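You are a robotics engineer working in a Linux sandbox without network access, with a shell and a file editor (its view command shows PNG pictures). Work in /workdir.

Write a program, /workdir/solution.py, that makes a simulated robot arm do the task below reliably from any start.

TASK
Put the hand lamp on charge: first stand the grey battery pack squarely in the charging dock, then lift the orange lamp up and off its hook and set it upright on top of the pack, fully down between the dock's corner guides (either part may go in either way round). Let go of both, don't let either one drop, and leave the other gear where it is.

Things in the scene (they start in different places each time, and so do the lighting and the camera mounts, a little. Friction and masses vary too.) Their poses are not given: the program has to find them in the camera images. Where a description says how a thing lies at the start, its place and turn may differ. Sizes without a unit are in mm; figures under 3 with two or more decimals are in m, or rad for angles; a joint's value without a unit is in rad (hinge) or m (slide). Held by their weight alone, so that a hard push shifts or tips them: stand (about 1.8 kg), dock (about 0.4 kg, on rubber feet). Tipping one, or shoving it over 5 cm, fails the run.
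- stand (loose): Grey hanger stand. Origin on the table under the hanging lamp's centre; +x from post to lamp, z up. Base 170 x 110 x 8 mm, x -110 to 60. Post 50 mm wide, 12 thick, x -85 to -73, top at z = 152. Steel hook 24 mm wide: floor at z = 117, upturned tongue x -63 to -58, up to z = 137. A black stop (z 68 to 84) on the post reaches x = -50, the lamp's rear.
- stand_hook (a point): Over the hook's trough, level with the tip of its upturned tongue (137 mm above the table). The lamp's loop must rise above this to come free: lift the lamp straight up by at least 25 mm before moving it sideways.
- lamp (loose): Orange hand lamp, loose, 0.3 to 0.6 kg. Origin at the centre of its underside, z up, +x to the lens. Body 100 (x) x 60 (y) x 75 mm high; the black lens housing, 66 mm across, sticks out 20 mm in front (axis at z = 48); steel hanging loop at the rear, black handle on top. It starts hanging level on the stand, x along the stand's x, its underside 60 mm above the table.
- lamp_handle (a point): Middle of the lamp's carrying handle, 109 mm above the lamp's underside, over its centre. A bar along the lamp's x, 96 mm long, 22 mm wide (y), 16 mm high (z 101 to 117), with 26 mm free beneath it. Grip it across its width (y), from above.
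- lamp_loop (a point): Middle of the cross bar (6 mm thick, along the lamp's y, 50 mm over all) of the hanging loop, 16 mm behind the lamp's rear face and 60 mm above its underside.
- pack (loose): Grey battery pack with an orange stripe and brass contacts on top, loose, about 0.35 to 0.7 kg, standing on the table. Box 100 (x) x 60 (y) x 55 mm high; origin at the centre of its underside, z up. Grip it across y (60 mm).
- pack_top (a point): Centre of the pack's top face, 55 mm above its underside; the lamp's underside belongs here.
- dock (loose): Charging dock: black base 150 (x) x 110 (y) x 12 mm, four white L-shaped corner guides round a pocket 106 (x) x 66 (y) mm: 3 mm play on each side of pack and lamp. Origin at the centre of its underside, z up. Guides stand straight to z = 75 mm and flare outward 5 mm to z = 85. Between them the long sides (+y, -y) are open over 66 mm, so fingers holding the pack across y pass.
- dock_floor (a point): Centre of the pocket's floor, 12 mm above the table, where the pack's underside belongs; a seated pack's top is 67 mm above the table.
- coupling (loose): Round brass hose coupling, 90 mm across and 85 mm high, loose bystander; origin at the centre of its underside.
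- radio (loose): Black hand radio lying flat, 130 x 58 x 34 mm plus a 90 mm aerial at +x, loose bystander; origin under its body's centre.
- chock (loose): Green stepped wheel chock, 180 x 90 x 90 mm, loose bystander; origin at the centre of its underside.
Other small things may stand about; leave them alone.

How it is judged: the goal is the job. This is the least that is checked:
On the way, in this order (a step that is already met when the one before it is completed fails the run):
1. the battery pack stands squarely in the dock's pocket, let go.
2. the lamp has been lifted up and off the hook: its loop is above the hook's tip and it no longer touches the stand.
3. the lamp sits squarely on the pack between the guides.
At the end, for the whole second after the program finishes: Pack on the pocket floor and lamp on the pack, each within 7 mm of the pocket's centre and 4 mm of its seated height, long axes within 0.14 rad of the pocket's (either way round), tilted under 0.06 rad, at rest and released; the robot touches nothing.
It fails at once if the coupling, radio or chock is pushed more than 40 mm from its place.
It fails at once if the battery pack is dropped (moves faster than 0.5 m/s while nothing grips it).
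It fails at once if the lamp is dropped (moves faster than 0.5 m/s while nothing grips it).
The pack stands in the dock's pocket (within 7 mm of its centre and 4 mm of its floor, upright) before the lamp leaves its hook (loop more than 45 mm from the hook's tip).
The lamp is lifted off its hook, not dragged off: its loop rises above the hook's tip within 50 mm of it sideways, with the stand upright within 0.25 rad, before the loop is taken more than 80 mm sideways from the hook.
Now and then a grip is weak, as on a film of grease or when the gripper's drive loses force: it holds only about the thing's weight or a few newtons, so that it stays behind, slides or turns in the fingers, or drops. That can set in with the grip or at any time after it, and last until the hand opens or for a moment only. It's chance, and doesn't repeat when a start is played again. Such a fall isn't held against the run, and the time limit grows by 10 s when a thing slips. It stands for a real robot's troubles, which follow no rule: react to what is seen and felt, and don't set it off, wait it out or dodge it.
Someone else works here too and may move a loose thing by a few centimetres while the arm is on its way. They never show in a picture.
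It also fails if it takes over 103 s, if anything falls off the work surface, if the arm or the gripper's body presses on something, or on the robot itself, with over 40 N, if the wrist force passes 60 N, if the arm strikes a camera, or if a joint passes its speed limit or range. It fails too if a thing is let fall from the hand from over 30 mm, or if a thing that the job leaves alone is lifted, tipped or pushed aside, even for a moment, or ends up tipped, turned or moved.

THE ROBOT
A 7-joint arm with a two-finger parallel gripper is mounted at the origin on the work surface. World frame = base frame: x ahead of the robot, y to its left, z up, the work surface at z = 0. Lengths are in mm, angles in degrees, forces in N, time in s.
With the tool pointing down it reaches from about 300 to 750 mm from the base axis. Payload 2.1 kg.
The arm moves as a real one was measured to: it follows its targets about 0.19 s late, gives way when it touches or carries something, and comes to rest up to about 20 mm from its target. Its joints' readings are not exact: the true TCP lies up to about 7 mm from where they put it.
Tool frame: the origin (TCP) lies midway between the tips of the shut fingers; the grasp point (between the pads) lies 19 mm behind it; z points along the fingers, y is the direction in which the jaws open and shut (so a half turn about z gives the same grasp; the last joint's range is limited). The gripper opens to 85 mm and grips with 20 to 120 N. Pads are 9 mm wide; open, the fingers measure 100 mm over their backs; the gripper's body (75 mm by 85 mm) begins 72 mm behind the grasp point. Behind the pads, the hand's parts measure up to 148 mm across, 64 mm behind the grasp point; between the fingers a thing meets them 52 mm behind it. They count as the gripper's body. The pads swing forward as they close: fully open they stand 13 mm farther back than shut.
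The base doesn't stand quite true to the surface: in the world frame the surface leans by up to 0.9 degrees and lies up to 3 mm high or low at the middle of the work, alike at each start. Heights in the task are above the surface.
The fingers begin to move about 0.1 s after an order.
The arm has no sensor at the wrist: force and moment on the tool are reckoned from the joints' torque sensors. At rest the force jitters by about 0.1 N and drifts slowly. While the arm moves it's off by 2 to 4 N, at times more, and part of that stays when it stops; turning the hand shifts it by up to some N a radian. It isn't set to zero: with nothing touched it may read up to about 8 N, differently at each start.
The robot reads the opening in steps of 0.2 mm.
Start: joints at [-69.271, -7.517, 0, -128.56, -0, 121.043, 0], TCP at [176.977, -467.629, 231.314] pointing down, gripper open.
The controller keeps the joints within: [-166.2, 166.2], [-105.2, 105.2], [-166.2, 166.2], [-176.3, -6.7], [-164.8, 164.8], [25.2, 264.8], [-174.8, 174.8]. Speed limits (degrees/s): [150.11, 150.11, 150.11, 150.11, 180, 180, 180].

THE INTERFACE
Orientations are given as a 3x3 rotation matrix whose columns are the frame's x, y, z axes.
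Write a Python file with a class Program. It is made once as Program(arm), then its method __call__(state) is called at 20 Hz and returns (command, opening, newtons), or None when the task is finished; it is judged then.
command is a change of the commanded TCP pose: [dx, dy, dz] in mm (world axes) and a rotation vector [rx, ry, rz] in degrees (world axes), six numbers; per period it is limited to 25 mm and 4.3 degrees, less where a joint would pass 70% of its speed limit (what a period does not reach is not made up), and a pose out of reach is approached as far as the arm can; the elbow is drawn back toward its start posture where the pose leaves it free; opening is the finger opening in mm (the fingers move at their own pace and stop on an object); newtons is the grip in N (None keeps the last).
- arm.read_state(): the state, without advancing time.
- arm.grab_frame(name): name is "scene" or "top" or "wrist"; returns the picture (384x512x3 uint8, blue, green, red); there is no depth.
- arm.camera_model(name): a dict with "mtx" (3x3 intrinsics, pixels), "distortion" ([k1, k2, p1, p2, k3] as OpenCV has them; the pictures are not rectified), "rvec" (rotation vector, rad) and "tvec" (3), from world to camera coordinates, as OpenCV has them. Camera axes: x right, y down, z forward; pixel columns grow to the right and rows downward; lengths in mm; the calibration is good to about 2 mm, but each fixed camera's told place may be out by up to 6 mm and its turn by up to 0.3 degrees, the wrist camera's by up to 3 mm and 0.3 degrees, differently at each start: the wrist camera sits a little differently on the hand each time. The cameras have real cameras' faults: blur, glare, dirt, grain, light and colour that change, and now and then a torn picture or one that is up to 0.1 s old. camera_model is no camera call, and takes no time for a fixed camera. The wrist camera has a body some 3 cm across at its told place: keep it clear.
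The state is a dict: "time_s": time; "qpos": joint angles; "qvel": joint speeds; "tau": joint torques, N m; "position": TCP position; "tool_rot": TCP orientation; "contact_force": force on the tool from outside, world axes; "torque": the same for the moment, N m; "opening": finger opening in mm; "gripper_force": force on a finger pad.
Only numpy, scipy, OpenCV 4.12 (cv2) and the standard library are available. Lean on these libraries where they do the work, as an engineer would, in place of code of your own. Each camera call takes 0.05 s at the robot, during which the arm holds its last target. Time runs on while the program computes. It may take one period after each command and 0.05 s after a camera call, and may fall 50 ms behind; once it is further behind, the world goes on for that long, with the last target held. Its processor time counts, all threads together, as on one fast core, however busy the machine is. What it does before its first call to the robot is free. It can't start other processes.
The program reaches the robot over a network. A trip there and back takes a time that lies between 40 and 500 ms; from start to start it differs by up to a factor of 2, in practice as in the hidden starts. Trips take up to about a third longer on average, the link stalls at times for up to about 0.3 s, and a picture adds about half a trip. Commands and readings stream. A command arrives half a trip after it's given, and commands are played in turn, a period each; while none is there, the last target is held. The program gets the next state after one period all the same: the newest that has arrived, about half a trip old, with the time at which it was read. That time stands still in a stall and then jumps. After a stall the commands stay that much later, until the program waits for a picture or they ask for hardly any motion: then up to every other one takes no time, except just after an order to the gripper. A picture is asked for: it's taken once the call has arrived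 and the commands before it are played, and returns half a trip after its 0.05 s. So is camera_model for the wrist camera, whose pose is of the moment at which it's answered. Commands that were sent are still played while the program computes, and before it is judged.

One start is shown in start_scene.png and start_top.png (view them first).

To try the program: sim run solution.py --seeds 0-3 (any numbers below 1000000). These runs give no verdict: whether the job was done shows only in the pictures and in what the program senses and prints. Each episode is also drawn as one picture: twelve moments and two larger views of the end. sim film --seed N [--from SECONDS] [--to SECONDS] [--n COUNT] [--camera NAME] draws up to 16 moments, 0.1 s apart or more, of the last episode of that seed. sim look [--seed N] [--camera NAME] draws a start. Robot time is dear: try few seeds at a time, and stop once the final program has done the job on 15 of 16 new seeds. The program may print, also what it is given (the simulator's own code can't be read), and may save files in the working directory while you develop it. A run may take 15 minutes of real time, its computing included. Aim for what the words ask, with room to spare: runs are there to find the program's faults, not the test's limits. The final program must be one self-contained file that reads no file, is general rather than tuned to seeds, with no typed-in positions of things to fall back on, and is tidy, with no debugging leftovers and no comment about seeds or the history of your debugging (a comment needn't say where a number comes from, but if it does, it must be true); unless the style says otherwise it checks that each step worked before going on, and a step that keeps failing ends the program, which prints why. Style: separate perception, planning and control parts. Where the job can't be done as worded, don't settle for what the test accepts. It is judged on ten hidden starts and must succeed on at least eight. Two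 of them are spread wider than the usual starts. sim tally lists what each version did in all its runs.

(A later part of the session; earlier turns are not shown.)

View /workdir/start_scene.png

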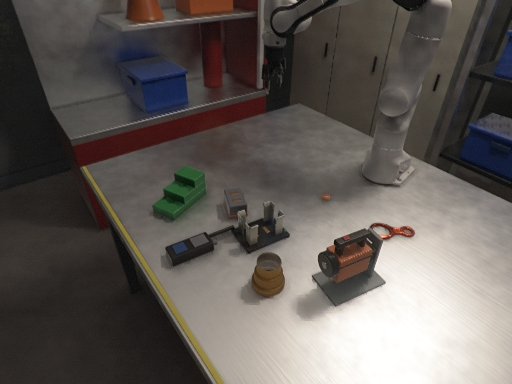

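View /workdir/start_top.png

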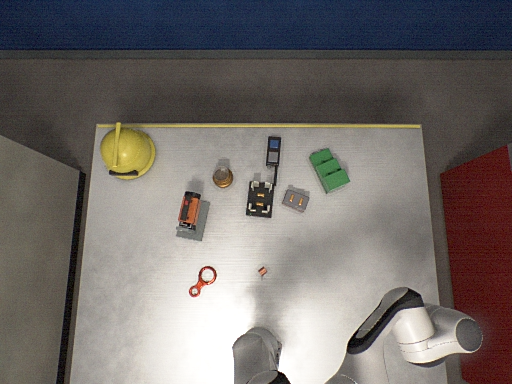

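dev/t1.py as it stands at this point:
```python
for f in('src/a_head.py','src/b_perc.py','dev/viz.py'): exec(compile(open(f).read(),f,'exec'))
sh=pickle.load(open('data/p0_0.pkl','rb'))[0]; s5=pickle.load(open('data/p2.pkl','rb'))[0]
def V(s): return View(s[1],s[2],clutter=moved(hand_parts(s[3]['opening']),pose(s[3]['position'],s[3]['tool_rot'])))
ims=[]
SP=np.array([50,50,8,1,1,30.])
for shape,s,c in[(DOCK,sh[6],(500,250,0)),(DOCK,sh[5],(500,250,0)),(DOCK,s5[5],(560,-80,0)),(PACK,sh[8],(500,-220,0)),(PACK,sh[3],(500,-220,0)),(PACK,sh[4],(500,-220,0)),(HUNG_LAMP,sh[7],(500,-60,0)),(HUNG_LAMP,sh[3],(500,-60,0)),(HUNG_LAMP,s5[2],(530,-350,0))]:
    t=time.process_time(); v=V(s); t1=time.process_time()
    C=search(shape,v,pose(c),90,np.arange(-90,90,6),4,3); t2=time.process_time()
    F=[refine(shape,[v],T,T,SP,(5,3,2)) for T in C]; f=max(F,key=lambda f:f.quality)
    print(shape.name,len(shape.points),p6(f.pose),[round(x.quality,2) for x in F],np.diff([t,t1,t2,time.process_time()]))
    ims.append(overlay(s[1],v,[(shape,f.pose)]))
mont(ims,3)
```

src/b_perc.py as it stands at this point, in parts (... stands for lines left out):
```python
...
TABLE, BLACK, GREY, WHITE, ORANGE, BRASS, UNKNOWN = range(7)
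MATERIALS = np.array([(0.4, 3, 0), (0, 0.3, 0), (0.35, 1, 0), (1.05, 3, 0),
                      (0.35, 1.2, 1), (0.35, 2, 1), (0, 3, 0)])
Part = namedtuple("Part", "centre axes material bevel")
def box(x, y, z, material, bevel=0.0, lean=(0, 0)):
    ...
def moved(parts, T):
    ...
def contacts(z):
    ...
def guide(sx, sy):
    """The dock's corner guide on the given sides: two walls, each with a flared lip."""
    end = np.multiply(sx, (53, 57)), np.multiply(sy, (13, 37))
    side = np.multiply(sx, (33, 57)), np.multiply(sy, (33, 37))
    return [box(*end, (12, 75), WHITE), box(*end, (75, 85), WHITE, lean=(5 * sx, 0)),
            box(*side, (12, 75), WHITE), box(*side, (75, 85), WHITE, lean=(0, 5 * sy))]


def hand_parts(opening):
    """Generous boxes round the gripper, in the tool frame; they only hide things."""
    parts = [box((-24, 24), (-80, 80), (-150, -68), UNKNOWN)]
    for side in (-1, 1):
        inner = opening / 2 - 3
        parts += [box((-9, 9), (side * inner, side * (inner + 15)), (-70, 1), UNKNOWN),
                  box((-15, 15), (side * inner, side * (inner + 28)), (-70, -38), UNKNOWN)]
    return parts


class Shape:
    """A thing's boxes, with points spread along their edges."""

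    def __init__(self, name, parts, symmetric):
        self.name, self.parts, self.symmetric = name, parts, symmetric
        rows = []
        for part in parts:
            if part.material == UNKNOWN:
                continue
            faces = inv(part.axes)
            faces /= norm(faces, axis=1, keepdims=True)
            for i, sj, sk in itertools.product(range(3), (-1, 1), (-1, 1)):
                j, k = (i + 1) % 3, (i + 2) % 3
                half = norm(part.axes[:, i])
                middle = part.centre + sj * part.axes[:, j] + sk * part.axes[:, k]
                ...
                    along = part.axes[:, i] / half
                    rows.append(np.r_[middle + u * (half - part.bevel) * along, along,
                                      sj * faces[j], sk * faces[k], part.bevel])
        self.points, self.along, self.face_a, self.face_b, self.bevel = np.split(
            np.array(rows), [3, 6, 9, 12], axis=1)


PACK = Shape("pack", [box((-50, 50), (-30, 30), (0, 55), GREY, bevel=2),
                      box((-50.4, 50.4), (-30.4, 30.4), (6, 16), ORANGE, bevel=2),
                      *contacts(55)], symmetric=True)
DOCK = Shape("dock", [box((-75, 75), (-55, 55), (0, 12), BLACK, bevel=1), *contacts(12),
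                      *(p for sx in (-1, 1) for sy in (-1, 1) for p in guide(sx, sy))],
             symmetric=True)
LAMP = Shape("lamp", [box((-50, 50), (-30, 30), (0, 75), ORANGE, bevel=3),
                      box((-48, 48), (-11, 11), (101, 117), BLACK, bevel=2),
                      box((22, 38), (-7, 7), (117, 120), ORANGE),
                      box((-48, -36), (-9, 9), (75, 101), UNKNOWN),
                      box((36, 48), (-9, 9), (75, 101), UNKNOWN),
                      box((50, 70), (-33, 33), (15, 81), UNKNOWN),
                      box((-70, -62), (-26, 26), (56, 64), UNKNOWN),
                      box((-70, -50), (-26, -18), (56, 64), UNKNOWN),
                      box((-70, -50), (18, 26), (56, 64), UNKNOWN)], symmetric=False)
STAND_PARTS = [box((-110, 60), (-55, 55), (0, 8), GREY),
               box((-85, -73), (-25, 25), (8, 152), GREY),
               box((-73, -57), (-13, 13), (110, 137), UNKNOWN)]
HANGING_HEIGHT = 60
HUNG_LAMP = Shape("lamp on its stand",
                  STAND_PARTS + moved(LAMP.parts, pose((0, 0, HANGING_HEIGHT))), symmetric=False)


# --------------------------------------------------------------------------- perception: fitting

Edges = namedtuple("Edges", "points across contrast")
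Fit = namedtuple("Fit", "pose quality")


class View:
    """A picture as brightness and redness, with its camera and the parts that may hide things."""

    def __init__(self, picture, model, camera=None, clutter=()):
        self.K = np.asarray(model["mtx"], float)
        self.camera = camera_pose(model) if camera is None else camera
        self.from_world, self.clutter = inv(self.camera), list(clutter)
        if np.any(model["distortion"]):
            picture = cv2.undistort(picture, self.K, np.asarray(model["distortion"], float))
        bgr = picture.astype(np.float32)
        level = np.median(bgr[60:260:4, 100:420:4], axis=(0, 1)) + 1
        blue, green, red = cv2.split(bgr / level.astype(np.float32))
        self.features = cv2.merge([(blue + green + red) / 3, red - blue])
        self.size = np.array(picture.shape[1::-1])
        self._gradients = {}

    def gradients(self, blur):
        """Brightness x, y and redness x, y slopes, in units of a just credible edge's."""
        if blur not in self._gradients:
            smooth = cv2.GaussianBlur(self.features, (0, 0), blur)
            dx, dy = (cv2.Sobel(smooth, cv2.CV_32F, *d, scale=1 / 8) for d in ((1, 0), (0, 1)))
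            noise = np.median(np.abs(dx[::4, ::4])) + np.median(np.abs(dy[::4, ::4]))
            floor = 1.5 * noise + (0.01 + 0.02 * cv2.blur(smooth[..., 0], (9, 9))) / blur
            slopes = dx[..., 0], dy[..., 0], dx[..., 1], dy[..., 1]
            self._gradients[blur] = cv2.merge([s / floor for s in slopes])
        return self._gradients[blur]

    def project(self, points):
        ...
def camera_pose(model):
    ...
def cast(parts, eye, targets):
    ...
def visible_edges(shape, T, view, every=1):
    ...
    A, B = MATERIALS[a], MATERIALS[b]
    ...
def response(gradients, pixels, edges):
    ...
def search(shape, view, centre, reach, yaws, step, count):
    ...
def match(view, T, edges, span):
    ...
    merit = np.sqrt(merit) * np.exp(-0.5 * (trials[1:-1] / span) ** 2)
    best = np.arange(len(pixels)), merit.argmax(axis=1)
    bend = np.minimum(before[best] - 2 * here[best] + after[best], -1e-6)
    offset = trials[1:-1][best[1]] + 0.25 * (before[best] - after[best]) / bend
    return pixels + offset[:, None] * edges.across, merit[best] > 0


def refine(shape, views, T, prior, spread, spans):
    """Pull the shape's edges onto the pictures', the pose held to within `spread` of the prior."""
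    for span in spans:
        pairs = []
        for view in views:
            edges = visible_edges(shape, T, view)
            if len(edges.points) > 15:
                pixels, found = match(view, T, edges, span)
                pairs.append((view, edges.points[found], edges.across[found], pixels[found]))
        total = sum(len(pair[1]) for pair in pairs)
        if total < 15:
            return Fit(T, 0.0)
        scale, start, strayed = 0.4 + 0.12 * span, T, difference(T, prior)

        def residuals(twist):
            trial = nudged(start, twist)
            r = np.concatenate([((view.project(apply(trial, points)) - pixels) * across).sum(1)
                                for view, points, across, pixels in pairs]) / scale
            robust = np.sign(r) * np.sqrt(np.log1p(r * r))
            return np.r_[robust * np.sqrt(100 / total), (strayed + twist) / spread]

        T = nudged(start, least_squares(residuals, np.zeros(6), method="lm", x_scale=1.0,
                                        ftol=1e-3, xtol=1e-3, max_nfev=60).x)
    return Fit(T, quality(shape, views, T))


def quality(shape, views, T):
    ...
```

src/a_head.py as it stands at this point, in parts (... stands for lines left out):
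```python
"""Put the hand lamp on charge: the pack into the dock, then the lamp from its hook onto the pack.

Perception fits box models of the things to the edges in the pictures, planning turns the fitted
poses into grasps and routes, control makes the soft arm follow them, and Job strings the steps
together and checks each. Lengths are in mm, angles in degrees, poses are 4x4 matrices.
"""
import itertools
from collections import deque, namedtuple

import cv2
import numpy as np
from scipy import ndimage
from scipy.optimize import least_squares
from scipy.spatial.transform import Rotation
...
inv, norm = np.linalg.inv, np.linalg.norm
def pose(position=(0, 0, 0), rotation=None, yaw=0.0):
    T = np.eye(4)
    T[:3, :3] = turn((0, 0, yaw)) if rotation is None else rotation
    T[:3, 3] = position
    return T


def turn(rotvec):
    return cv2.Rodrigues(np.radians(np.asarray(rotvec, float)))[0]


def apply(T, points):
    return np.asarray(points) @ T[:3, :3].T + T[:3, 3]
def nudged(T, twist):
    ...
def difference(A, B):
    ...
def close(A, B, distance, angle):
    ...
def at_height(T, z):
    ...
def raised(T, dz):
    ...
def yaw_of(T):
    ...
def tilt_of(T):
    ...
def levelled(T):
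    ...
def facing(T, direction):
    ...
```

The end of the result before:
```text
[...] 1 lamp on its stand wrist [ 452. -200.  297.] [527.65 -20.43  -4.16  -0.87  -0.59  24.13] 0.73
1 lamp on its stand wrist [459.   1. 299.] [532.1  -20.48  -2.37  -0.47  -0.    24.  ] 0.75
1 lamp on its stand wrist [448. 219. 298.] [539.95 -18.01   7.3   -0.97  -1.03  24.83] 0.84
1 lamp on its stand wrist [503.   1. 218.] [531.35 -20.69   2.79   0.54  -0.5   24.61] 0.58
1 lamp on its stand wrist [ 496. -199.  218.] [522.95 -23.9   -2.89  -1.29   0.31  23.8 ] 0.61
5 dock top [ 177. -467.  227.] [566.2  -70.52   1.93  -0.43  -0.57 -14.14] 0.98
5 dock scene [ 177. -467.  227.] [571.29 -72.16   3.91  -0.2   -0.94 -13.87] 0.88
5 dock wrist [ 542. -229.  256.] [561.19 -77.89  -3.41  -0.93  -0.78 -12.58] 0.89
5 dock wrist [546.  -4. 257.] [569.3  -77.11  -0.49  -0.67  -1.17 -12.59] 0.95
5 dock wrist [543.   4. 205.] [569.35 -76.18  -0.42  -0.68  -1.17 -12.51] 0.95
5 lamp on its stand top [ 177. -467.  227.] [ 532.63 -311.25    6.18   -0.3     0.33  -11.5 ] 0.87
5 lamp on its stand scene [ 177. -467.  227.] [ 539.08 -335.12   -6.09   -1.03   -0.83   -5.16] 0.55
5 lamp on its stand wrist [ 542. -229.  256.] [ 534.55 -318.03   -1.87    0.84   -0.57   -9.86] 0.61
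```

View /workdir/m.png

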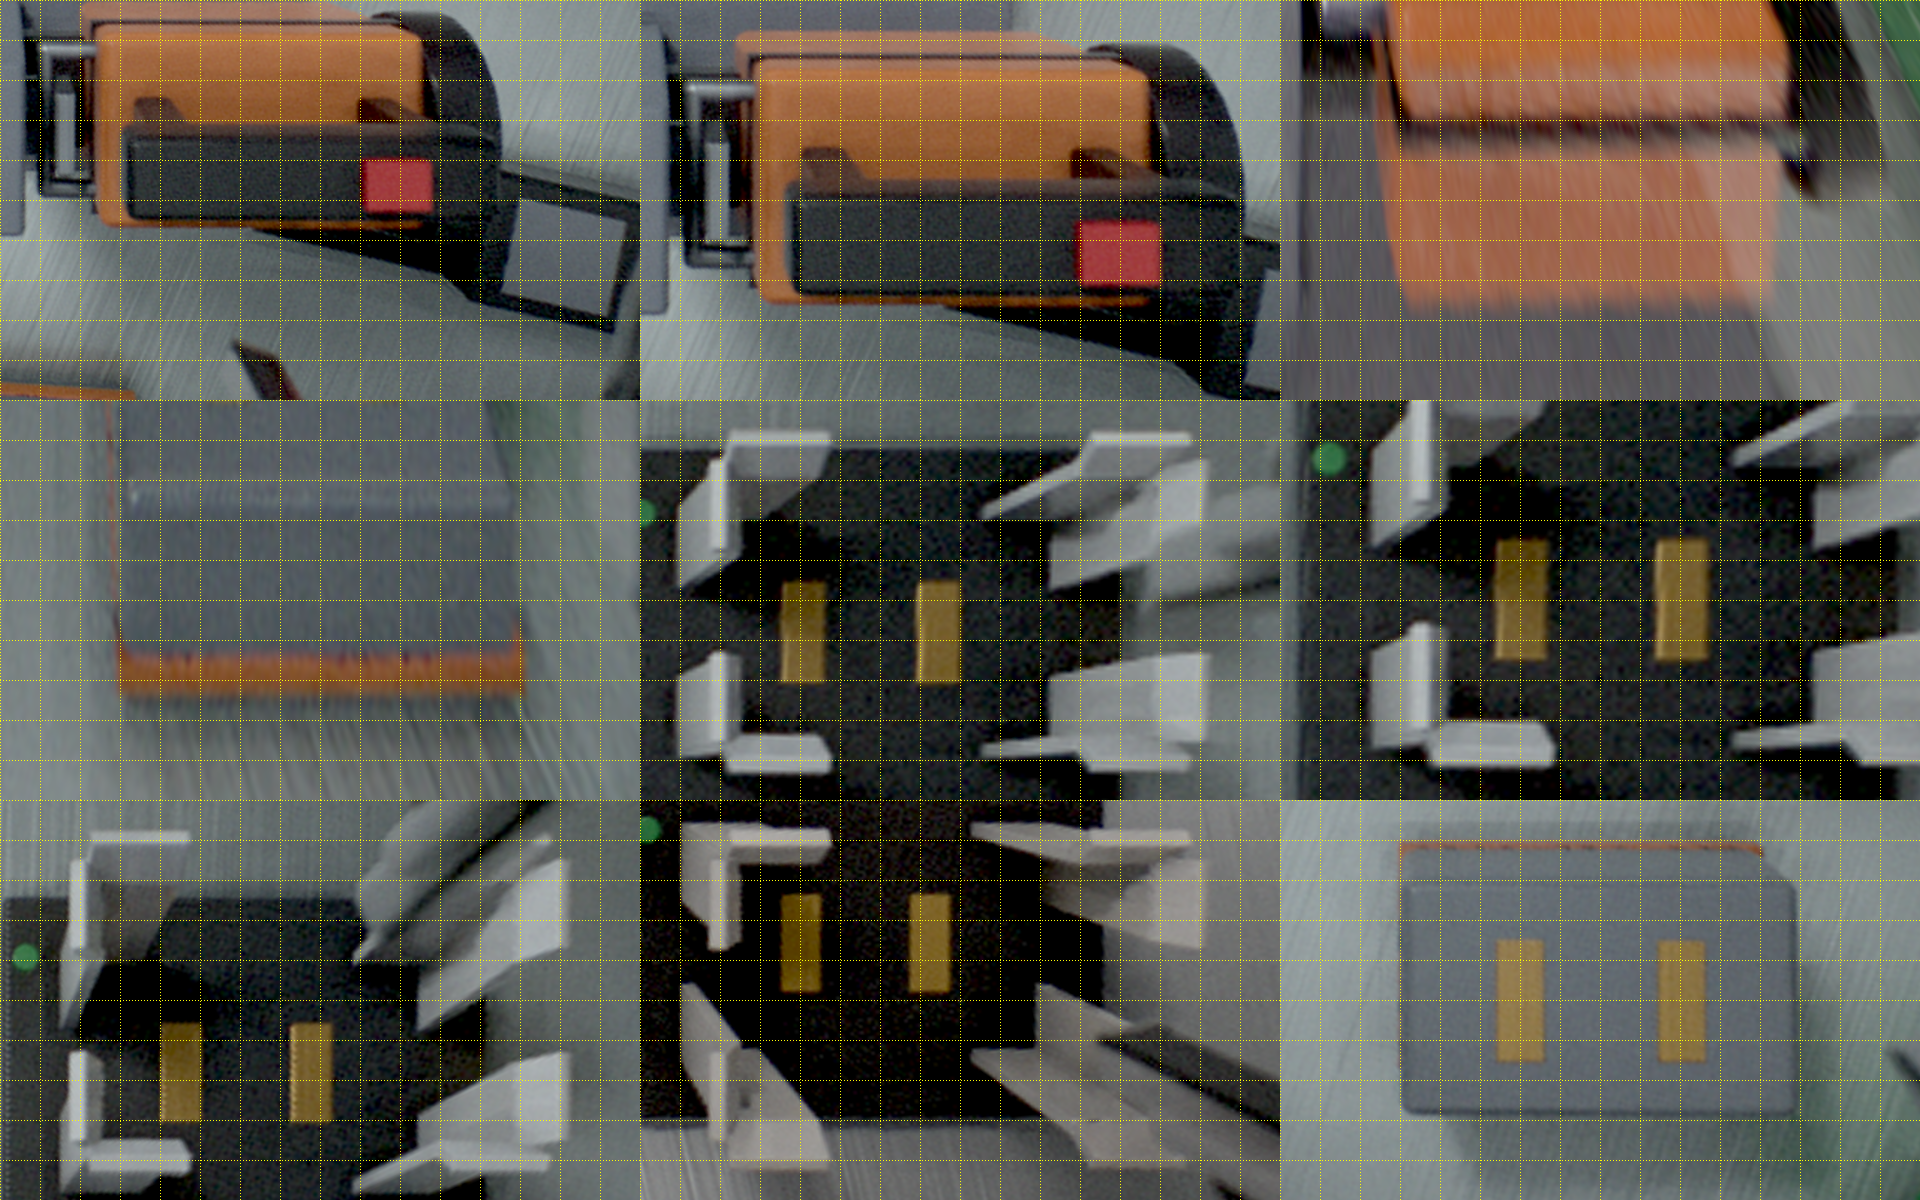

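```bash
cd /workdir; python3 - <<'E'
s=open('src/b_perc.py').read()
s=s.replace('''    """A thing's boxes, with points spread along their edges."""

    def __init__(self, name, parts, symmetric):
        self.name, self.parts, self.symmetric = name, parts, symmetric
        rows = []
        for part in parts:
            if part.material == UNKNOWN:
                continue
''','''    """A thing's boxes, with points spread along the edges of those that are known exactly."""

    def __init__(self, name, exact, rough=(), symmetric=True):
        self.name, self.exact, self.rough, self.symmetric = name, exact, list(rough), symmetric
        self.parts = self.exact + self.rough
        rows = []
        for part in exact:
''')
a=s.index('PACK = Shape(');b=s.index('# --------------------------------------------------------------------------- perception: fitting')
s=s[:a]+'''DOCK_FLOOR, PACK_TOP, HANGING_HEIGHT = 12, 67, 60

PACK = Shape("pack", [box((-50, 50), (-30, 30), (0, 55), GREY, bevel=3),
                      box((-50.4, 50.4), (-30.4, 30.4), (7, 17), ORANGE), *contacts(55)])
DOCK = Shape("dock", [box((-75, 75), (-55, 55), (0, 12), BLACK, bevel=1), *contacts(DOCK_FLOOR),
                      *(p for sx in (-1, 1) for sy in (-1, 1) for p in guide(sx, sy))])
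LOADED_DOCK = Shape("dock", DOCK.exact, moved(PACK.parts, pose((0, 0, DOCK_FLOOR))))
LAMP = Shape("lamp",
             [box((-50, 50), (-30, 30), (0, 75), ORANGE, bevel=4),
              box((-48, 48), (-11, 11), (101, 117), BLACK, bevel=3),
              box((11, 29), (-7, 7), (117, 119), ORANGE)],                       # switch
             [box((-50.3, 50.3), (-30.3, 30.3), (56, 60), UNKNOWN),              # seam
              box((-46, -34), (-8, 8), (75, 101), UNKNOWN),                      # handle posts
              box((34, 46), (-8, 8), (75, 101), UNKNOWN),
              *(box((50.5, 70), (-w, w), (48 - h, 48 + h), BLACK)                # lens housing
                for w, h in ((32, 12), (24, 24), (12, 32))),
              box((-70, -62), (-26, 26), (56, 64), UNKNOWN),                     # loop
              box((-70, -50), (-26, -18), (56, 64), UNKNOWN),
              box((-70, -50), (18, 26), (56, 64), UNKNOWN)], symmetric=False)

# The stand is described in the frame of the lamp that hangs on it.
UNDER_LAMP = pose((0, 0, -HANGING_HEIGHT))
STAND = Shape("stand",
              moved([box((-110, 60), (-55, 55), (0, 8), GREY, bevel=1),
                     box((-85, -73), (-25, 25), (8, 152), GREY, bevel=1)], UNDER_LAMP),
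              moved([box((-73, -57), (-13, 13), (110, 137), UNKNOWN)], UNDER_LAMP),
              symmetric=False)
HUNG_LAMP = Shape("lamp", LAMP.exact + STAND.exact, LAMP.rough + STAND.rough, symmetric=False)


'''+s[b:]
s=s.replace('''    end = np.multiply(sx, (53, 57)), np.multiply(sy, (13, 37))
    side = np.multiply(sx, (33, 57)), np.multiply(sy, (33, 37))''','''    end = np.multiply(sx, (53, 57)), np.multiply(sy, (13, 36))
    side = np.multiply(sx, (33, 57)), np.multiply(sy, (33, 37))''')
s+='''def all_turns(shape, step):
    return np.arange(0, 180 if shape.symmetric else 360, step)


def best_fit(shape, view, guess, spread, reach=60, yaws=range(-24, 25, 6)):
    """The best fit in a wrist view near the guess, whose height and lean hold to `spread`."""
    fits = [refine(shape, view, T, spread, (6, 3, 2))
            for T in search(shape, view, guess, reach, yaws, step=4, count=2)]
    return max(fits, key=lambda fit: fit.quality)


def survey(shape, top, scene, height, taken=()):
    """Where on the table the fixed cameras see the shape, likeliest first, off the taken places."""
    middle, reach, spread = pose((530, 0, height)), (270, 500), np.array([20, 20, 3, 0.5, 0.5, 15])
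    fits = []
    for T in search(shape, top, middle, reach, all_turns(shape, 15), step=7, count=8):
        if all(norm(T[:2, 3] - other[:2, 3]) > 75 for other in taken) and len(fits) < 4:
            above = refine(shape, top, T, spread, (3, 2))
            seen = search(shape, scene, above.pose, 24, [0], step=4, count=1)[0]
            aside = refine(shape, scene, seen, spread, (2,))
            fits.append(Fit(above.pose, 0.6 * above.quality + 0.4 * aside.quality))
    return sorted(fits, key=lambda fit: -fit.quality)


'''
a=s.index('def refine(');b=s.index('def all_turns')
s=s[:a]+'''def refine(shape, view, prior, spread, spans):
    """Pull the shape's edges onto the picture's, the pose held to within `spread` of the prior."""
    twist = np.zeros(6)
    for span in spans:
        edges = visible_edges(shape, nudged(prior, twist), view)
        if len(edges.points) < 15:
            return Fit(prior, 0.0)
        pixels, found = match(view, nudged(prior, twist), edges, span)
        points, across, pixels = edges.points[found], edges.across[found], pixels[found]

        def residuals(trial):
            miss = view.project(apply(nudged(prior, trial), points)) - pixels
            r = (miss * across).sum(axis=1) / (0.4 + 0.12 * span)
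            return np.r_[np.sign(r) * np.sqrt(np.log1p(r * r) * 100 / len(found)), trial / spread]

        twist = least_squares(residuals, twist, method="lm", x_scale=1.0, ftol=1e-3, xtol=1e-3,
                              max_nfev=60).x
    return Fit(nudged(prior, twist), quality(shape, view, nudged(prior, twist)))


def quality(shape, view, T):
    """The share of the shape's visible edge points that the picture confirms."""
    edges = visible_edges(shape, T, view)
    if not len(edges.points):
        return 0.0
    weight = np.where(edges.contrast.any(axis=1), 1, 0.4)
    return float(weight @ match(view, T, edges, 1)[1] / (weight.sum() + 5))


'''+s[b:]
open('src/b_perc.py','w').write(s)
E
cat > dev/t3.py <<'E'
for f in('src/a_head.py','src/b_perc.py','dev/viz.py'): exec(compile(open(f).read(),f,'exec'))
ims=[]
for f in sorted(glob.glob('data/p1_*')):
    sh=pickle.load(open(f,'rb')); t=time.process_time()
    top,sc=View(*sh[0][1:3]),View(*sh[1][1:3]); taken=[]; out=''
    for shape,h in((HUNG_LAMP,60),(DOCK,0),(PACK,0)):
        F=survey(shape,top,sc,h,taken); taken.append(F[0].pose)
        out+=f' {shape.name} {p6(F[0].pose)[[0,1,5]].round()} {np.array([x.quality for x in F[:2]])}'
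        ims.append(overlay(cv2.undistort(sh[0][1],top.K,sh[0][2]['distortion']),top,[(shape,F[0].pose)],200,6))
    print(out,round(time.process_time()-t,2))
mont(ims,9)
E
export OMP_NUM_THREADS=1; python3 dev/t3.py
```

View /workdir/m.png

```text
 lamp [ 447. -220.  -12.] [0.89 0.55] dock [445. 332.  16.] [0.81 0.34] pack [493.  88. 153.] [0.87 0.31] 1.29
 lamp [506. 356. -21.] [0.92 0.57] dock [ 507. -183.  162.] [0.97 0.37] pack [588.  -7. 161.] [0.84 0.73] 1.05
 lamp [ 555. -287.  -19.] [0.89 0.6 ] dock [598. 227. 172.] [0.95 0.34] pack [ 453. -106.   96.] [0.81 0.43] 0.98
 lamp [551. -76.   4.] [0.95 0.58] dock [519. 192.   1.] [0.94 0.34] pack [ 548. -356.   67.] [0.78 0.59] 1.1
 lamp [ 601. -365.  -15.] [0.89 0.47] dock [588. 219. 169.] [0.91 0.42] pack [446. -11.  15.] [0.83 0.44] 1.17
 lamp [557.  48.  -6.] [0.94 0.78] dock [494. 304. 160.] [0.94 0.66] pack [ 491. -322.  111.] [0.85 0.41] 1.24
 lamp [404. 261. -23.] [0.84 0.47] dock [436. -58.  18.] [0.94 0.34] pack [ 417. -308.   55.] [0.87 0.3 ] 1.19
 lamp [ 443. -227.  -16.] [0.76 0.58] dock [392. 335.   2.] [0.96 0.33] pack [ 587. -124.  130.] [0.9  0.52] 1.19
 lamp [515. 299.  -7.] [0.88 0.28] dock [499.  34.   5.] [0.96 0.44] pack [ 513. -357.   48.] [0.76 0.4 ] 1.18
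 lamp [630.  65.  18.] [0.9  0.56] dock [603. 332. 158.] [0.94 0.34] pack [ 460. -209.   75.] [0.8  0.24] 1.23
 lamp [525. 212. -21.] [0.91 0.64] dock [ 519. -343.   -1.] [0.9  0.34] pack [649.  -8.  45.] [0.93 0.71] 1.15
 lamp [ 448. -273.   24.] [0.85 0.53] dock [536.  56.   7.] [0.91 0.41] pack [410. 210.  96.] [0.77 0.61] 1.08
 lamp [ 609. -336.   -6.] [0.8  0.53] dock [683. -26.  18.] [0.95 0.38] pack [509. 380.  99.] [0.78 0.45] 0.91
 lamp [ 533. -312.  -11.] [0.78 0.46] dock [566. -70. 166.] [0.94 0.43] pack [483. 369.  98.] [0.84 0.44] 1.07
 lamp [ 378. -344.   14.] [0.87 0.25] dock [446. 205. 158.] [0.89 0.35] pack [461. -60.  -4.] [0.66 0.3 ] 1.23
 lamp [390. 374. -23.] [0.85 0.4 ] dock [426. 122.   1.] [0.72 0.32] pack [ 511. -356.   35.] [0.8  0.32] 1.15
```

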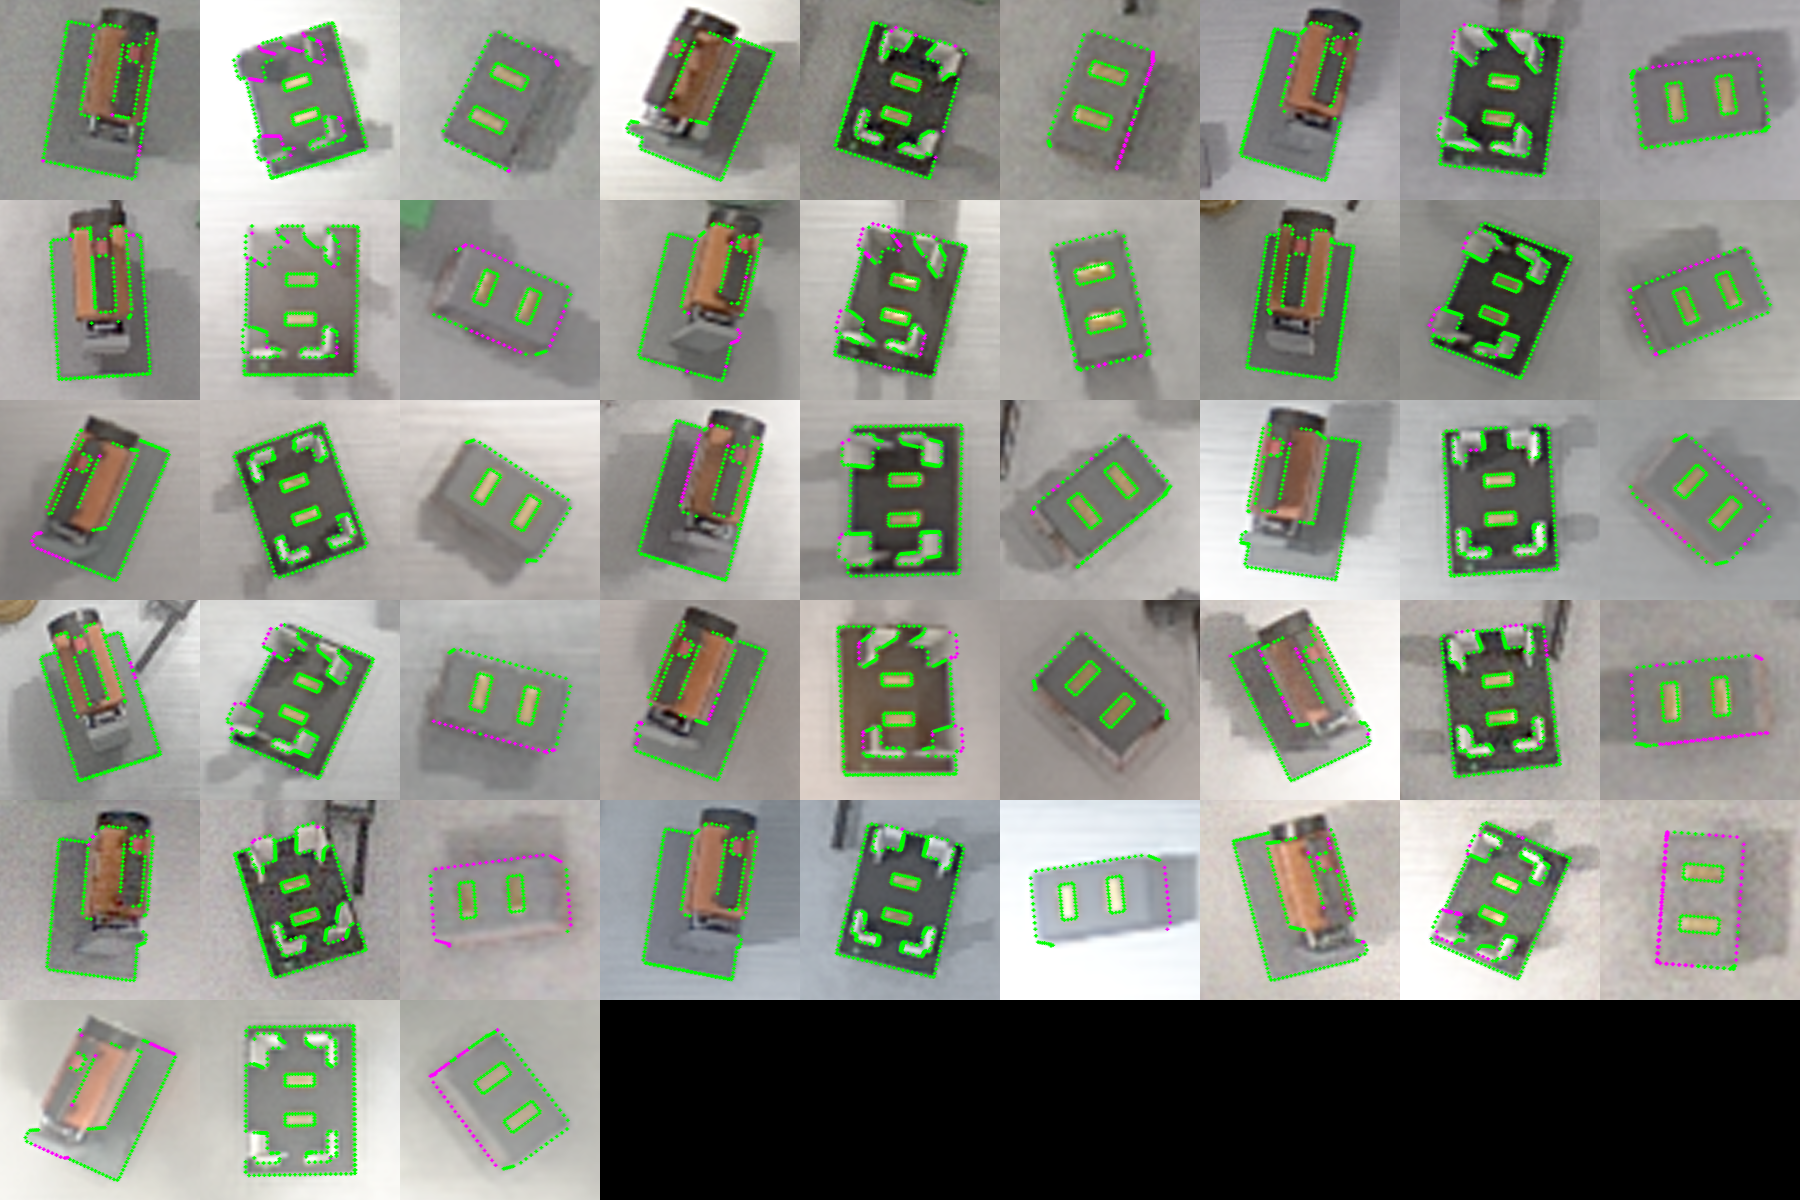

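```bash
cd /workdir; python3 - <<'E'
s=open('src/b_perc.py').read()
s=s.replace('''def refine(shape, view, prior, spread, spans):
    """Pull the shape's edges onto the picture's, the pose held to within `spread` of the prior."""
    twist = np.zeros(6)
    for span in spans:
        edges = visible_edges(shape, nudged(prior, twist), view)''','''def refine(shape, view, prior, spread, spans):
    """Pull the shape's edges onto the picture's; `spread` is the prior's doubt in its own axes."""
    def posed(twist):
        return prior @ pose(twist[:3], turn(twist[3:]))

    twist = np.zeros(6)
    for span in spans:
        edges = visible_edges(shape, nudged(prior, twist), view)''')
s=s.replace('nudged(prior, twist)','posed(twist)').replace('nudged(prior, trial)','posed(trial)')
s=s.replace('''    def __init__(self, picture, model, camera=None, clutter=()):''','''    def __init__(self, picture, model, camera=None):''').replace('inv(self.camera), list(clutter)','inv(self.camera), []')
s=s.replace('''    def gradients(self, blur):''','''    def among(self, clutter):
        view = copy.copy(self)
        view.clutter = clutter
        return view

    def gradients(self, blur):''')
a=s.index('def all_turns')
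s=s[:a]+'''# ----------------------------------------------------------------------- perception: the things

STANDING = np.array([20, 20, 8, 1, 1, 15])
FALLEN = np.array([20, 20, 20, 15, 15, 15])
HELD = np.array([10, 3, 10, 0.7, 8, 1.5])
CREDIBLE, CERTAIN = 0.5, 0.7


def best_of(fits):
    return max(fits, key=lambda fit: fit.quality)


def all_turns(shape, step):
    return np.arange(0, 180 if shape.symmetric else 360, step)


def fit_near(shape, view, guess, spread=STANDING, reach=68, yaws=range(-24, 25, 6)):
    """The best fit in a wrist view within reach of the guess."""
    starts = search(shape, view, guess, reach, yaws, step=4, count=2)
    return best_of(refine(shape, view, T, spread, (6, 3, 2)) for T in starts)


def fit_held(shape, view, guess):
    """The fit of a thing between the pads, where it can slide and pivot about the jaws' axis."""
    fit = refine(shape, view, guess, HELD, (8, 4, 2, 2))
    if fit.quality > CERTAIN:
        return fit
    guesses = [raised(guess, -drop) @ pose(rotation=turn((0, pitch, 0)))
               for drop in (0, 10, 22) for pitch in (-20, -8, 0, 8, 20)]
    starts = [search(shape, view, T, 36, [0], step=3, count=1)[0] for T in guesses]
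    rough = best_of(refine(shape, view, T, HELD, (6,)) for T in starts)
    return best_of([fit, refine(shape, view, rough.pose, HELD, (6, 3, 2))])


def fit_fallen(shape, view, place, heights):
    """The fit of a thing that came down near the place, at any turn and perhaps leaning."""
    starts = [T for z in heights for T in search(shape, view, at_height(levelled(place), z), 120,
                                                 all_turns(shape, 10), step=6, count=2)]
    rough = best_of(refine(shape, view, T, FALLEN, (9, 6, 3)) for T in starts)
    return refine(shape, view, rough.pose, FALLEN, (5, 3, 2))


def survey(shape, top, scene, height, taken):
    """Where on the table the fixed cameras see the shape, likeliest first, off the taken places."""
    middle, reach, spread = pose((530, 0, height)), (270, 500), np.array([20, 20, 3, 0.5, 0.5, 15])
    fits = []
    for T in search(shape, top, middle, reach, all_turns(shape, 15), step=7, count=8):
        if len(fits) < 4 and all(norm(T[:2, 3] - other[:2, 3]) > 75 for other in taken):
            above = refine(shape, top, T, spread, (3, 2))
            seen = search(shape, scene, above.pose, 24, [0], step=4, count=1)[0]
            aside = refine(shape, scene, seen, spread, (2,))
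            fits.append(Fit(above.pose, 0.6 * above.quality + 0.4 * aside.quality))
    return sorted(fits, key=lambda fit: -fit.quality)


Sight = namedtuple("Sight", "view tool hand")


class Cameras:
    """Takes the pictures. The arm must be at rest, also when this is made."""

    def __init__(self, arm):
        self.arm = arm
        self.wrist_model = arm.camera_model("wrist")
        self.mount = inv(tool_pose(arm.read_state())) @ camera_pose(self.wrist_model)

    def fixed(self):
        return [View(self.arm.grab_frame(name), self.arm.camera_model(name))
                for name in ("top", "scene")]

    def wrist(self):
        picture = self.arm.grab_frame("wrist")
        state = self.arm.read_state()
        tool = tool_pose(state)
        return Sight(View(picture, self.wrist_model, tool @ self.mount), tool,
                     moved(hand_parts(state["opening"]), tool))


'''
open('src/b_perc.py','w').write(s)
s=open('src/a_head.py').read()
s=s.replace('import itertools','import copy\nimport itertools').replace('''def turn(rotvec)''','''def tool_pose(state):
    return pose(state["position"], state["tool_rot"])


def turn(rotvec)''')
open('src/a_head.py','w').write(s)
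E
cat > src/c_plan.py <<'E'
# ------------------------------------------------------------------------------------ planning

PERIOD = 0.05
DOWN = pose(rotation=np.diag([1.0, -1.0, -1.0]))
TRAVEL_HEIGHT = 215     # of the empty hand's TCP: over the hanging lamp
CARRY_HEIGHT = 110      # of a carried thing's underside: over the guides and the bystanders
OVERHEAD_HEIGHT = 205   # the same where no way leads round the stand
REACH = (300, 730)

# Heights are the TCP's over the thing's underside: when gripping it, just before, and to view it.
Item = namedtuple("Item", "name width gape seat grip_height near_height view_height")
PACK_ITEM = Item("pack", 60, 80, DOCK_FLOOR, 16, 108, TRAVEL_HEIGHT)
LAMP_ITEM = Item("lamp", 22, 70, PACK_TOP, 88, 140, 190)


def coordinates(tool):
    """Position, then yaw, pitch and roll from pointing straight down."""
    angles = Rotation.from_matrix((tool @ DOWN)[:3, :3]).as_euler("ZYX", degrees=True)
    return np.r_[tool[:3, 3], angles]


def from_coordinates(c):
    return pose(c[:3], Rotation.from_euler("ZYX", c[3:], degrees=True).as_matrix()) @ DOWN


def trajectory(tools, speed, ramp=0.35, turn_speed=70):
    """Coordinates for each period through the tool poses, with the corners rounded off."""
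    knots = np.array([coordinates(T) for T in tools])
    legs = np.diff(knots, axis=0)
    times = np.maximum(norm(legs[:, :3], axis=1) / speed, norm(legs[:, 3:], axis=1) / turn_speed)
    times = np.r_[0, np.cumsum(times + 1e-6)]
    half = round(ramp / PERIOD) // 2
    ticks = np.arange(-half, times[-1] / PERIOD + half + 1) * PERIOD
    path = np.column_stack([np.interp(ticks, times, column) for column in knots.T])
    return ndimage.uniform_filter1d(path, 2 * half + 1, axis=0, mode="nearest")


def over(thing, height):
    """The tool pose on the thing's z axis with the jaws across its y."""
    return thing @ pose((0, 0, height)) @ DOWN


def outward(thing):
    return facing(thing, thing[:, 3])


def pack_turn(pack, dock, lamp, mount):
    """The pack's pose, that way round which turns the wrist least and keeps its camera clear."""
    def cost(T):
        camera = (over(T, 0) @ mount)[:2, 3]
        bearing = np.degrees(np.arctan2(T[1, 3], T[0, 3]))
        return (abs(yaw_of(T) - yaw_of(dock)) + 1000 * (abs(yaw_of(T) - bearing) > 145)
                + 4 * max(0, 130 - norm(camera - lamp[:2, 3])))

    return min(pack, pack @ pose(yaw=180), key=cost)


def carry_route(start, end, stand, lamp_hangs):
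    """Level waypoints for a carried thing, round the stand at low height or else over it."""
    low, high = np.array([-85, -33]), np.array([70 if lamp_hangs else -55, 33])
    wanted, least = 105, 80

    def clearance(points):
        local = apply(inv(stand), np.c_[points, np.full(len(points), stand[2, 3])])[:, :2]
        return norm(np.maximum(np.maximum(low - local, local - high), 0), axis=1).min()

    def length(route):
        return norm(np.diff(route, axis=0), axis=1).cumsum()

    def shortfall(route):
        along = np.vstack([np.linspace(a, b, 30) for a, b in zip(route, route[1:])])
        return min(wanted, clearance(route[[0, -1]])) - clearance(along)

    corners = itertools.product((low[0] - wanted, high[0] + wanted),
                                (low[1] - wanted / 2, high[1] + wanted / 2))
    vias = [apply(stand, (x, y, 0))[:2] for x, y in corners]
    vias = [v * np.clip(norm(v), *REACH) / norm(v) for v in vias]
    routes = [np.array([start[:2, 3], *middle, end[:2, 3]])
              for n in range(3) for middle in itertools.permutations(vias, n)]
    route = min(routes, key=lambda r: length(r)[-1] + 20 * max(0, shortfall(r)))
    if shortfall(route) > wanted - least:
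        return [raised(T, OVERHEAD_HEIGHT - CARRY_HEIGHT) for T in (start, end)] + [end]
    twist = difference(end, start)
    shares = length(route) / max(length(route)[-1], 1e-6)
    return [pose((*xy, start[2, 3] + share * twist[2]), turn(share * twist[3:]) @ start[:3, :3])
            for xy, share in zip(route[1:-1], shares)] + [end]


def is_seated(thing, dock, item):
    offset = difference(facing(inv(dock) @ thing, np.array([1, 0])), pose((0, 0, item.seat)))
    return (np.all(np.abs(offset[:3]) < (5.5, 5.5, 6)) and norm(offset[3:5]) < 3.5
            and abs(offset[5]) < 6)


E
cat > src/d_ctrl.py <<'E'
# ------------------------------------------------------------------------------------- control

class Mishap(Exception):
    """A step has gone wrong and may be tried again."""


# The arm's links as modified Denavit-Hartenberg (a, d, alpha), and a model of its softness: joint
# springs (N m/rad), a spring at the flange (N/m, N m/rad) and dry friction in the joints (N m).
LINKS = [(0, 333, 0), (0, 0, -90), (0, 316, 90), (82.5, 0, 90), (-82.5, 384, -90), (0, 0, 90),
         (88, 0, 90)]
JOINT_SPRINGS = np.diag([40, 30, 50, 25, 35, 25, 10])
FLANGE_SPRING = np.diag([400, 400, 400, 15, 15, 15])
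FRICTION = np.array([0.55, 0.92, 0.55, 0.95, 0.75, 0.76, 0.4])
FROM_SI = np.r_[[1000.0] * 3, [180 / np.pi] * 3]
GRIP_FORCE = 100
TYPICAL_WEIGHT = 4.8


def jacobians(state):
    """The Jacobians, in SI units, of the TCP and of the flange."""
    T, axes, origins = np.eye(4), [], []
    for (a, d, alpha), angle in zip(LINKS, state["qpos"]):
        T = T @ pose((a, 0, 0), turn((alpha, 0, 0))) @ pose((0, 0, d), yaw=angle)
        axes.append(T[:3, 2])
        origins.append(T[:3, 3])
    return [np.c_[np.cross(axes, point - np.array(origins)) / 1000, axes].T
            for point in (state["position"], apply(T, (0, 0, 107)))]


class Servo:
    """Makes the TCP follow a goal. Its motions are generators that yield a command per period.

    Friction and the load are offset ahead by the model; the rest of the error is learnt as a trim,
    by comparing the reading with what was asked for one lag earlier.
    """

    def __init__(self, state):
        self.readings = deque([state], maxlen=4)
        self.fresh = False
        self.goal = coordinates(self.tool)
        self.sent = self.aim = self.tool
        self.asked = deque([self.goal] * 10, maxlen=10)
        self.trim, self.sliding = np.zeros(6), np.zeros(7)
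        self.opening, self.load, self.gripped_at = 85, 0.0, None

    @property
    def state(self):
        return self.readings[-1]

    @property
    def tool(self):
        return tool_pose(self.state)

    @property
    def target(self):
        return from_coordinates(self.goal)

    def read(self, state):
        self.fresh = state["time_s"] > self.state["time_s"]
        if self.fresh:
            self.readings.append(state)

    def force(self):
        return np.median([s["contact_force"] for s in list(self.readings)[-3:]], axis=0)

    def speed(self):
        first = self.readings[max(-3, -len(self.readings))]
        twist = difference(self.tool, tool_pose(first)) * (1, 1, 1, 4, 4, 3)
        return norm(twist) / max(self.state["time_s"] - first["time_s"], PERIOD)

    def step(self, learn=1.0):
        """One period's command; `learn` weighs the trim's update, for all axes or for each."""
        if self.gripped_at is not None and self.state["opening"] < self.gripped_at - 6:
            raise Mishap("it slipped out of the fingers")
        asked = np.array(self.asked)
        if self.fresh:
            pace = norm(np.ptp(asked, axis=0) * (1, 1, 1, 3, 3, 3)) / (len(asked) * PERIOD)
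            error = asked[1:8].mean(axis=0) - coordinates(self.tool) - self.trim
            error -= np.clip(error, -0.25, 0.25) * (1, 1, 1, 0.6, 0.6, 0.6)
            self.trim += 0.25 * learn * error / (1 + (pace / 70) ** 2)
            self.trim = np.clip(self.trim, *np.outer((-1, 1), (25, 25, 25, 4, 4, 4)))
        self.asked.append(self.goal + self.trim)
        aim = from_coordinates(self.asked[-1])

        J, flange = jacobians(self.state)
        joint_step = np.linalg.pinv(J) @ (difference(aim, self.aim) / FROM_SI)
        self.sliding = np.clip(self.sliding + np.degrees(joint_step) / 0.08, -1, 1)
        torque = 0.75 * FRICTION * self.sliding + J[2] * self.load
        stiffness = JOINT_SPRINGS + flange.T @ FLANGE_SPRING @ flange
        command = difference(nudged(aim, J @ np.linalg.solve(stiffness, torque) * FROM_SI),
                             self.sent)
        command /= max(1, norm(command[:3]) / 24, norm(command[3:]) / 4.2)
        self.aim, self.sent = aim, nudged(self.sent, command)
        yield command, self.opening, GRIP_FORCE

    def move(self, tools, speed, learn=1.0):
        for self.goal in trajectory([self.target, *tools], speed):
            yield from self.step(learn)

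    def wait(self, done, least, most, learn=0.0):
        """Hold the goal for `least` seconds, then until done() or for `most` in all."""
        for tick in range(round(most / PERIOD)):
            if tick * PERIOD >= least and self.fresh and done():
                return
            yield from self.step(learn)

    def settle(self, tolerance):
        def there():
            miss = np.abs(self.goal - coordinates(self.tool))
            return np.all(miss < tolerance * np.array([1, 1, 2, 0.7, 0.7, 0.7]))

        yield from self.wait(there, 0.25, 1.5, learn=1.0)

    def come_to_rest(self):
        yield from self.wait(lambda: self.speed() < 6, 0.25, 1.5)

    def feel(self, legs, limit, free_above=-np.inf):
        """Go down along (tool pose, speed) legs; stop and return True if pushed back by `limit`.

        The trim is held below `free_above`, where guides may be steering the hand.
        """
        rest, start, path = self.force(), self.target, []
        for tool, speed in legs:
            path.extend(trajectory([start, tool], speed, ramp=0))
            start = tool
        path = ndimage.uniform_filter1d(path + [path[-1]] * 7, 5, axis=0, mode="nearest")
        for goal in path:
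            push = self.force() - rest
            if push[2] > limit or norm(push) > 2 * limit:
                self.goal = np.r_[self.goal[:2], self.tool[2, 3], self.goal[3:]]
                return True
            self.goal = goal
            free = self.tool[2, 3] > free_above and push[2] < limit / 2
            yield from self.step(np.array([1, 1, 0, 1, 1, 1]) * free)
        return False

    def set_fingers(self, opening):
        """Order the opening and wait until the fingers have stopped."""
        def stopped():
            openings = [s["opening"] for s in list(self.readings)[-3:]]
            return np.ptp(openings) < 0.5

        self.opening = opening
        yield from self.wait(stopped, 0.5, 2.0)


E
cat > dev/surr.py <<'E'
import sys
for f in('src/a_head.py','src/b_perc.py','src/c_plan.py','src/d_ctrl.py','dev/plot.py'): exec(compile(open(f).read(),f,'exec'))
def fkT(q):
    T=np.eye(4)
    for (a,d,al),an in zip(LINKS,q): T=T@pose((a,0,0),turn((al,0,0)))@pose((0,0,d),yaw=an)
    return T@pose((0,0,298.426))
def st(q,t): T=fkT(q); return dict(qpos=q.copy(),position=T[:3,3],tool_rot=T[:3,:3],time_s=t,opening=85,contact_force=np.zeros(3))
def sim(fs,delay):
    q0=np.array([-69.271,-7.517,0,-128.56,0,121.043,0]);q=q0.copy();qc=q0.copy();C=fkT(q);S=Servo(st(q,0));W=[0];buf=[st(q,0)]*delay;L=[]
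    def job():
        P=lambda x,y,z,a:pose((x,y,z),yaw=a)@DOWN
        yield from S.move([P(550,-200,215,40)],350); yield from S.come_to_rest()
        yield from S.move([P(560,-195,108,45)],200); yield from S.settle(2); yield from S.come_to_rest()
        yield from S.feel([(P(562,-196,16,45),90)],10); yield from S.settle(1.5)
        W[0]=6.5;S.load=4.8
        yield from S.move([P(562,-196,126,45)],120); yield from S.come_to_rest()
        yield from S.move([P(450,200,126,-10)],200); yield from S.settle(1.5);yield from S.come_to_rest()
        yield from S.feel([(P(451,201,100,-10),30),(P(451,201,30,-10),60)],10)
        yield from S.wait(lambda:False,1,1,1.)
    t=0
    for c,_,_ in job():
        C=nudged(C,c)
        for k in range(2):
            J,_=jacobians(st(qc,0));Ji=np.linalg.pinv(J); qc=qc+np.degrees(Ji@(difference(C,fkT(qc))/FROM_SI))+(np.eye(7)-Ji@J)@(q0-qc)*.02
        J,F=jacobians(st(q,0));K=JOINT_SPRINGS+F.T@FLANGE_SPRING@F;D=.14*K+np.eye(7)*.5
        v=np.zeros(7);A=D+.05*K;tau=K@np.radians(qc-q)-J[2]*W[0]+np.array([0,.9,0,-.2,0,.2,0])
        for it in range(60):
            for j in range(7):
                r=tau[j]-A[j]@v+A[j,j]*v[j]; v[j]=np.sign(r)*max(abs(r)-fs*FRICTION[j],0)/A[j,j]
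        q=q+np.degrees(v)*.05;t+=.05;buf.append(st(q,t));S.read(buf[-1-delay]);L.append((S.goal.copy(),coordinates(S.tool)))
    L=np.array(L); G=np.array([L[max(0,i-5-delay//2):max(1,i-1-delay//2),0].mean(0) for i in range(len(L))])
    return L,L[:,1]-G
R=[sim(fs,d) for fs,d in((1,3),(.7,4),(1.3,3))];n=min(len(r[0]) for r in R)
plot([('z',[r[0][:n,1,2] for r in R])]+[(nm,[np.clip(r[1][:n,i],-8,8) for r in R]) for i,nm in enumerate('x y z yaw pitch roll'.split())],np.arange(n)*.05,H=180)
E
python3 dev/surr.py
```

View /workdir/m.png

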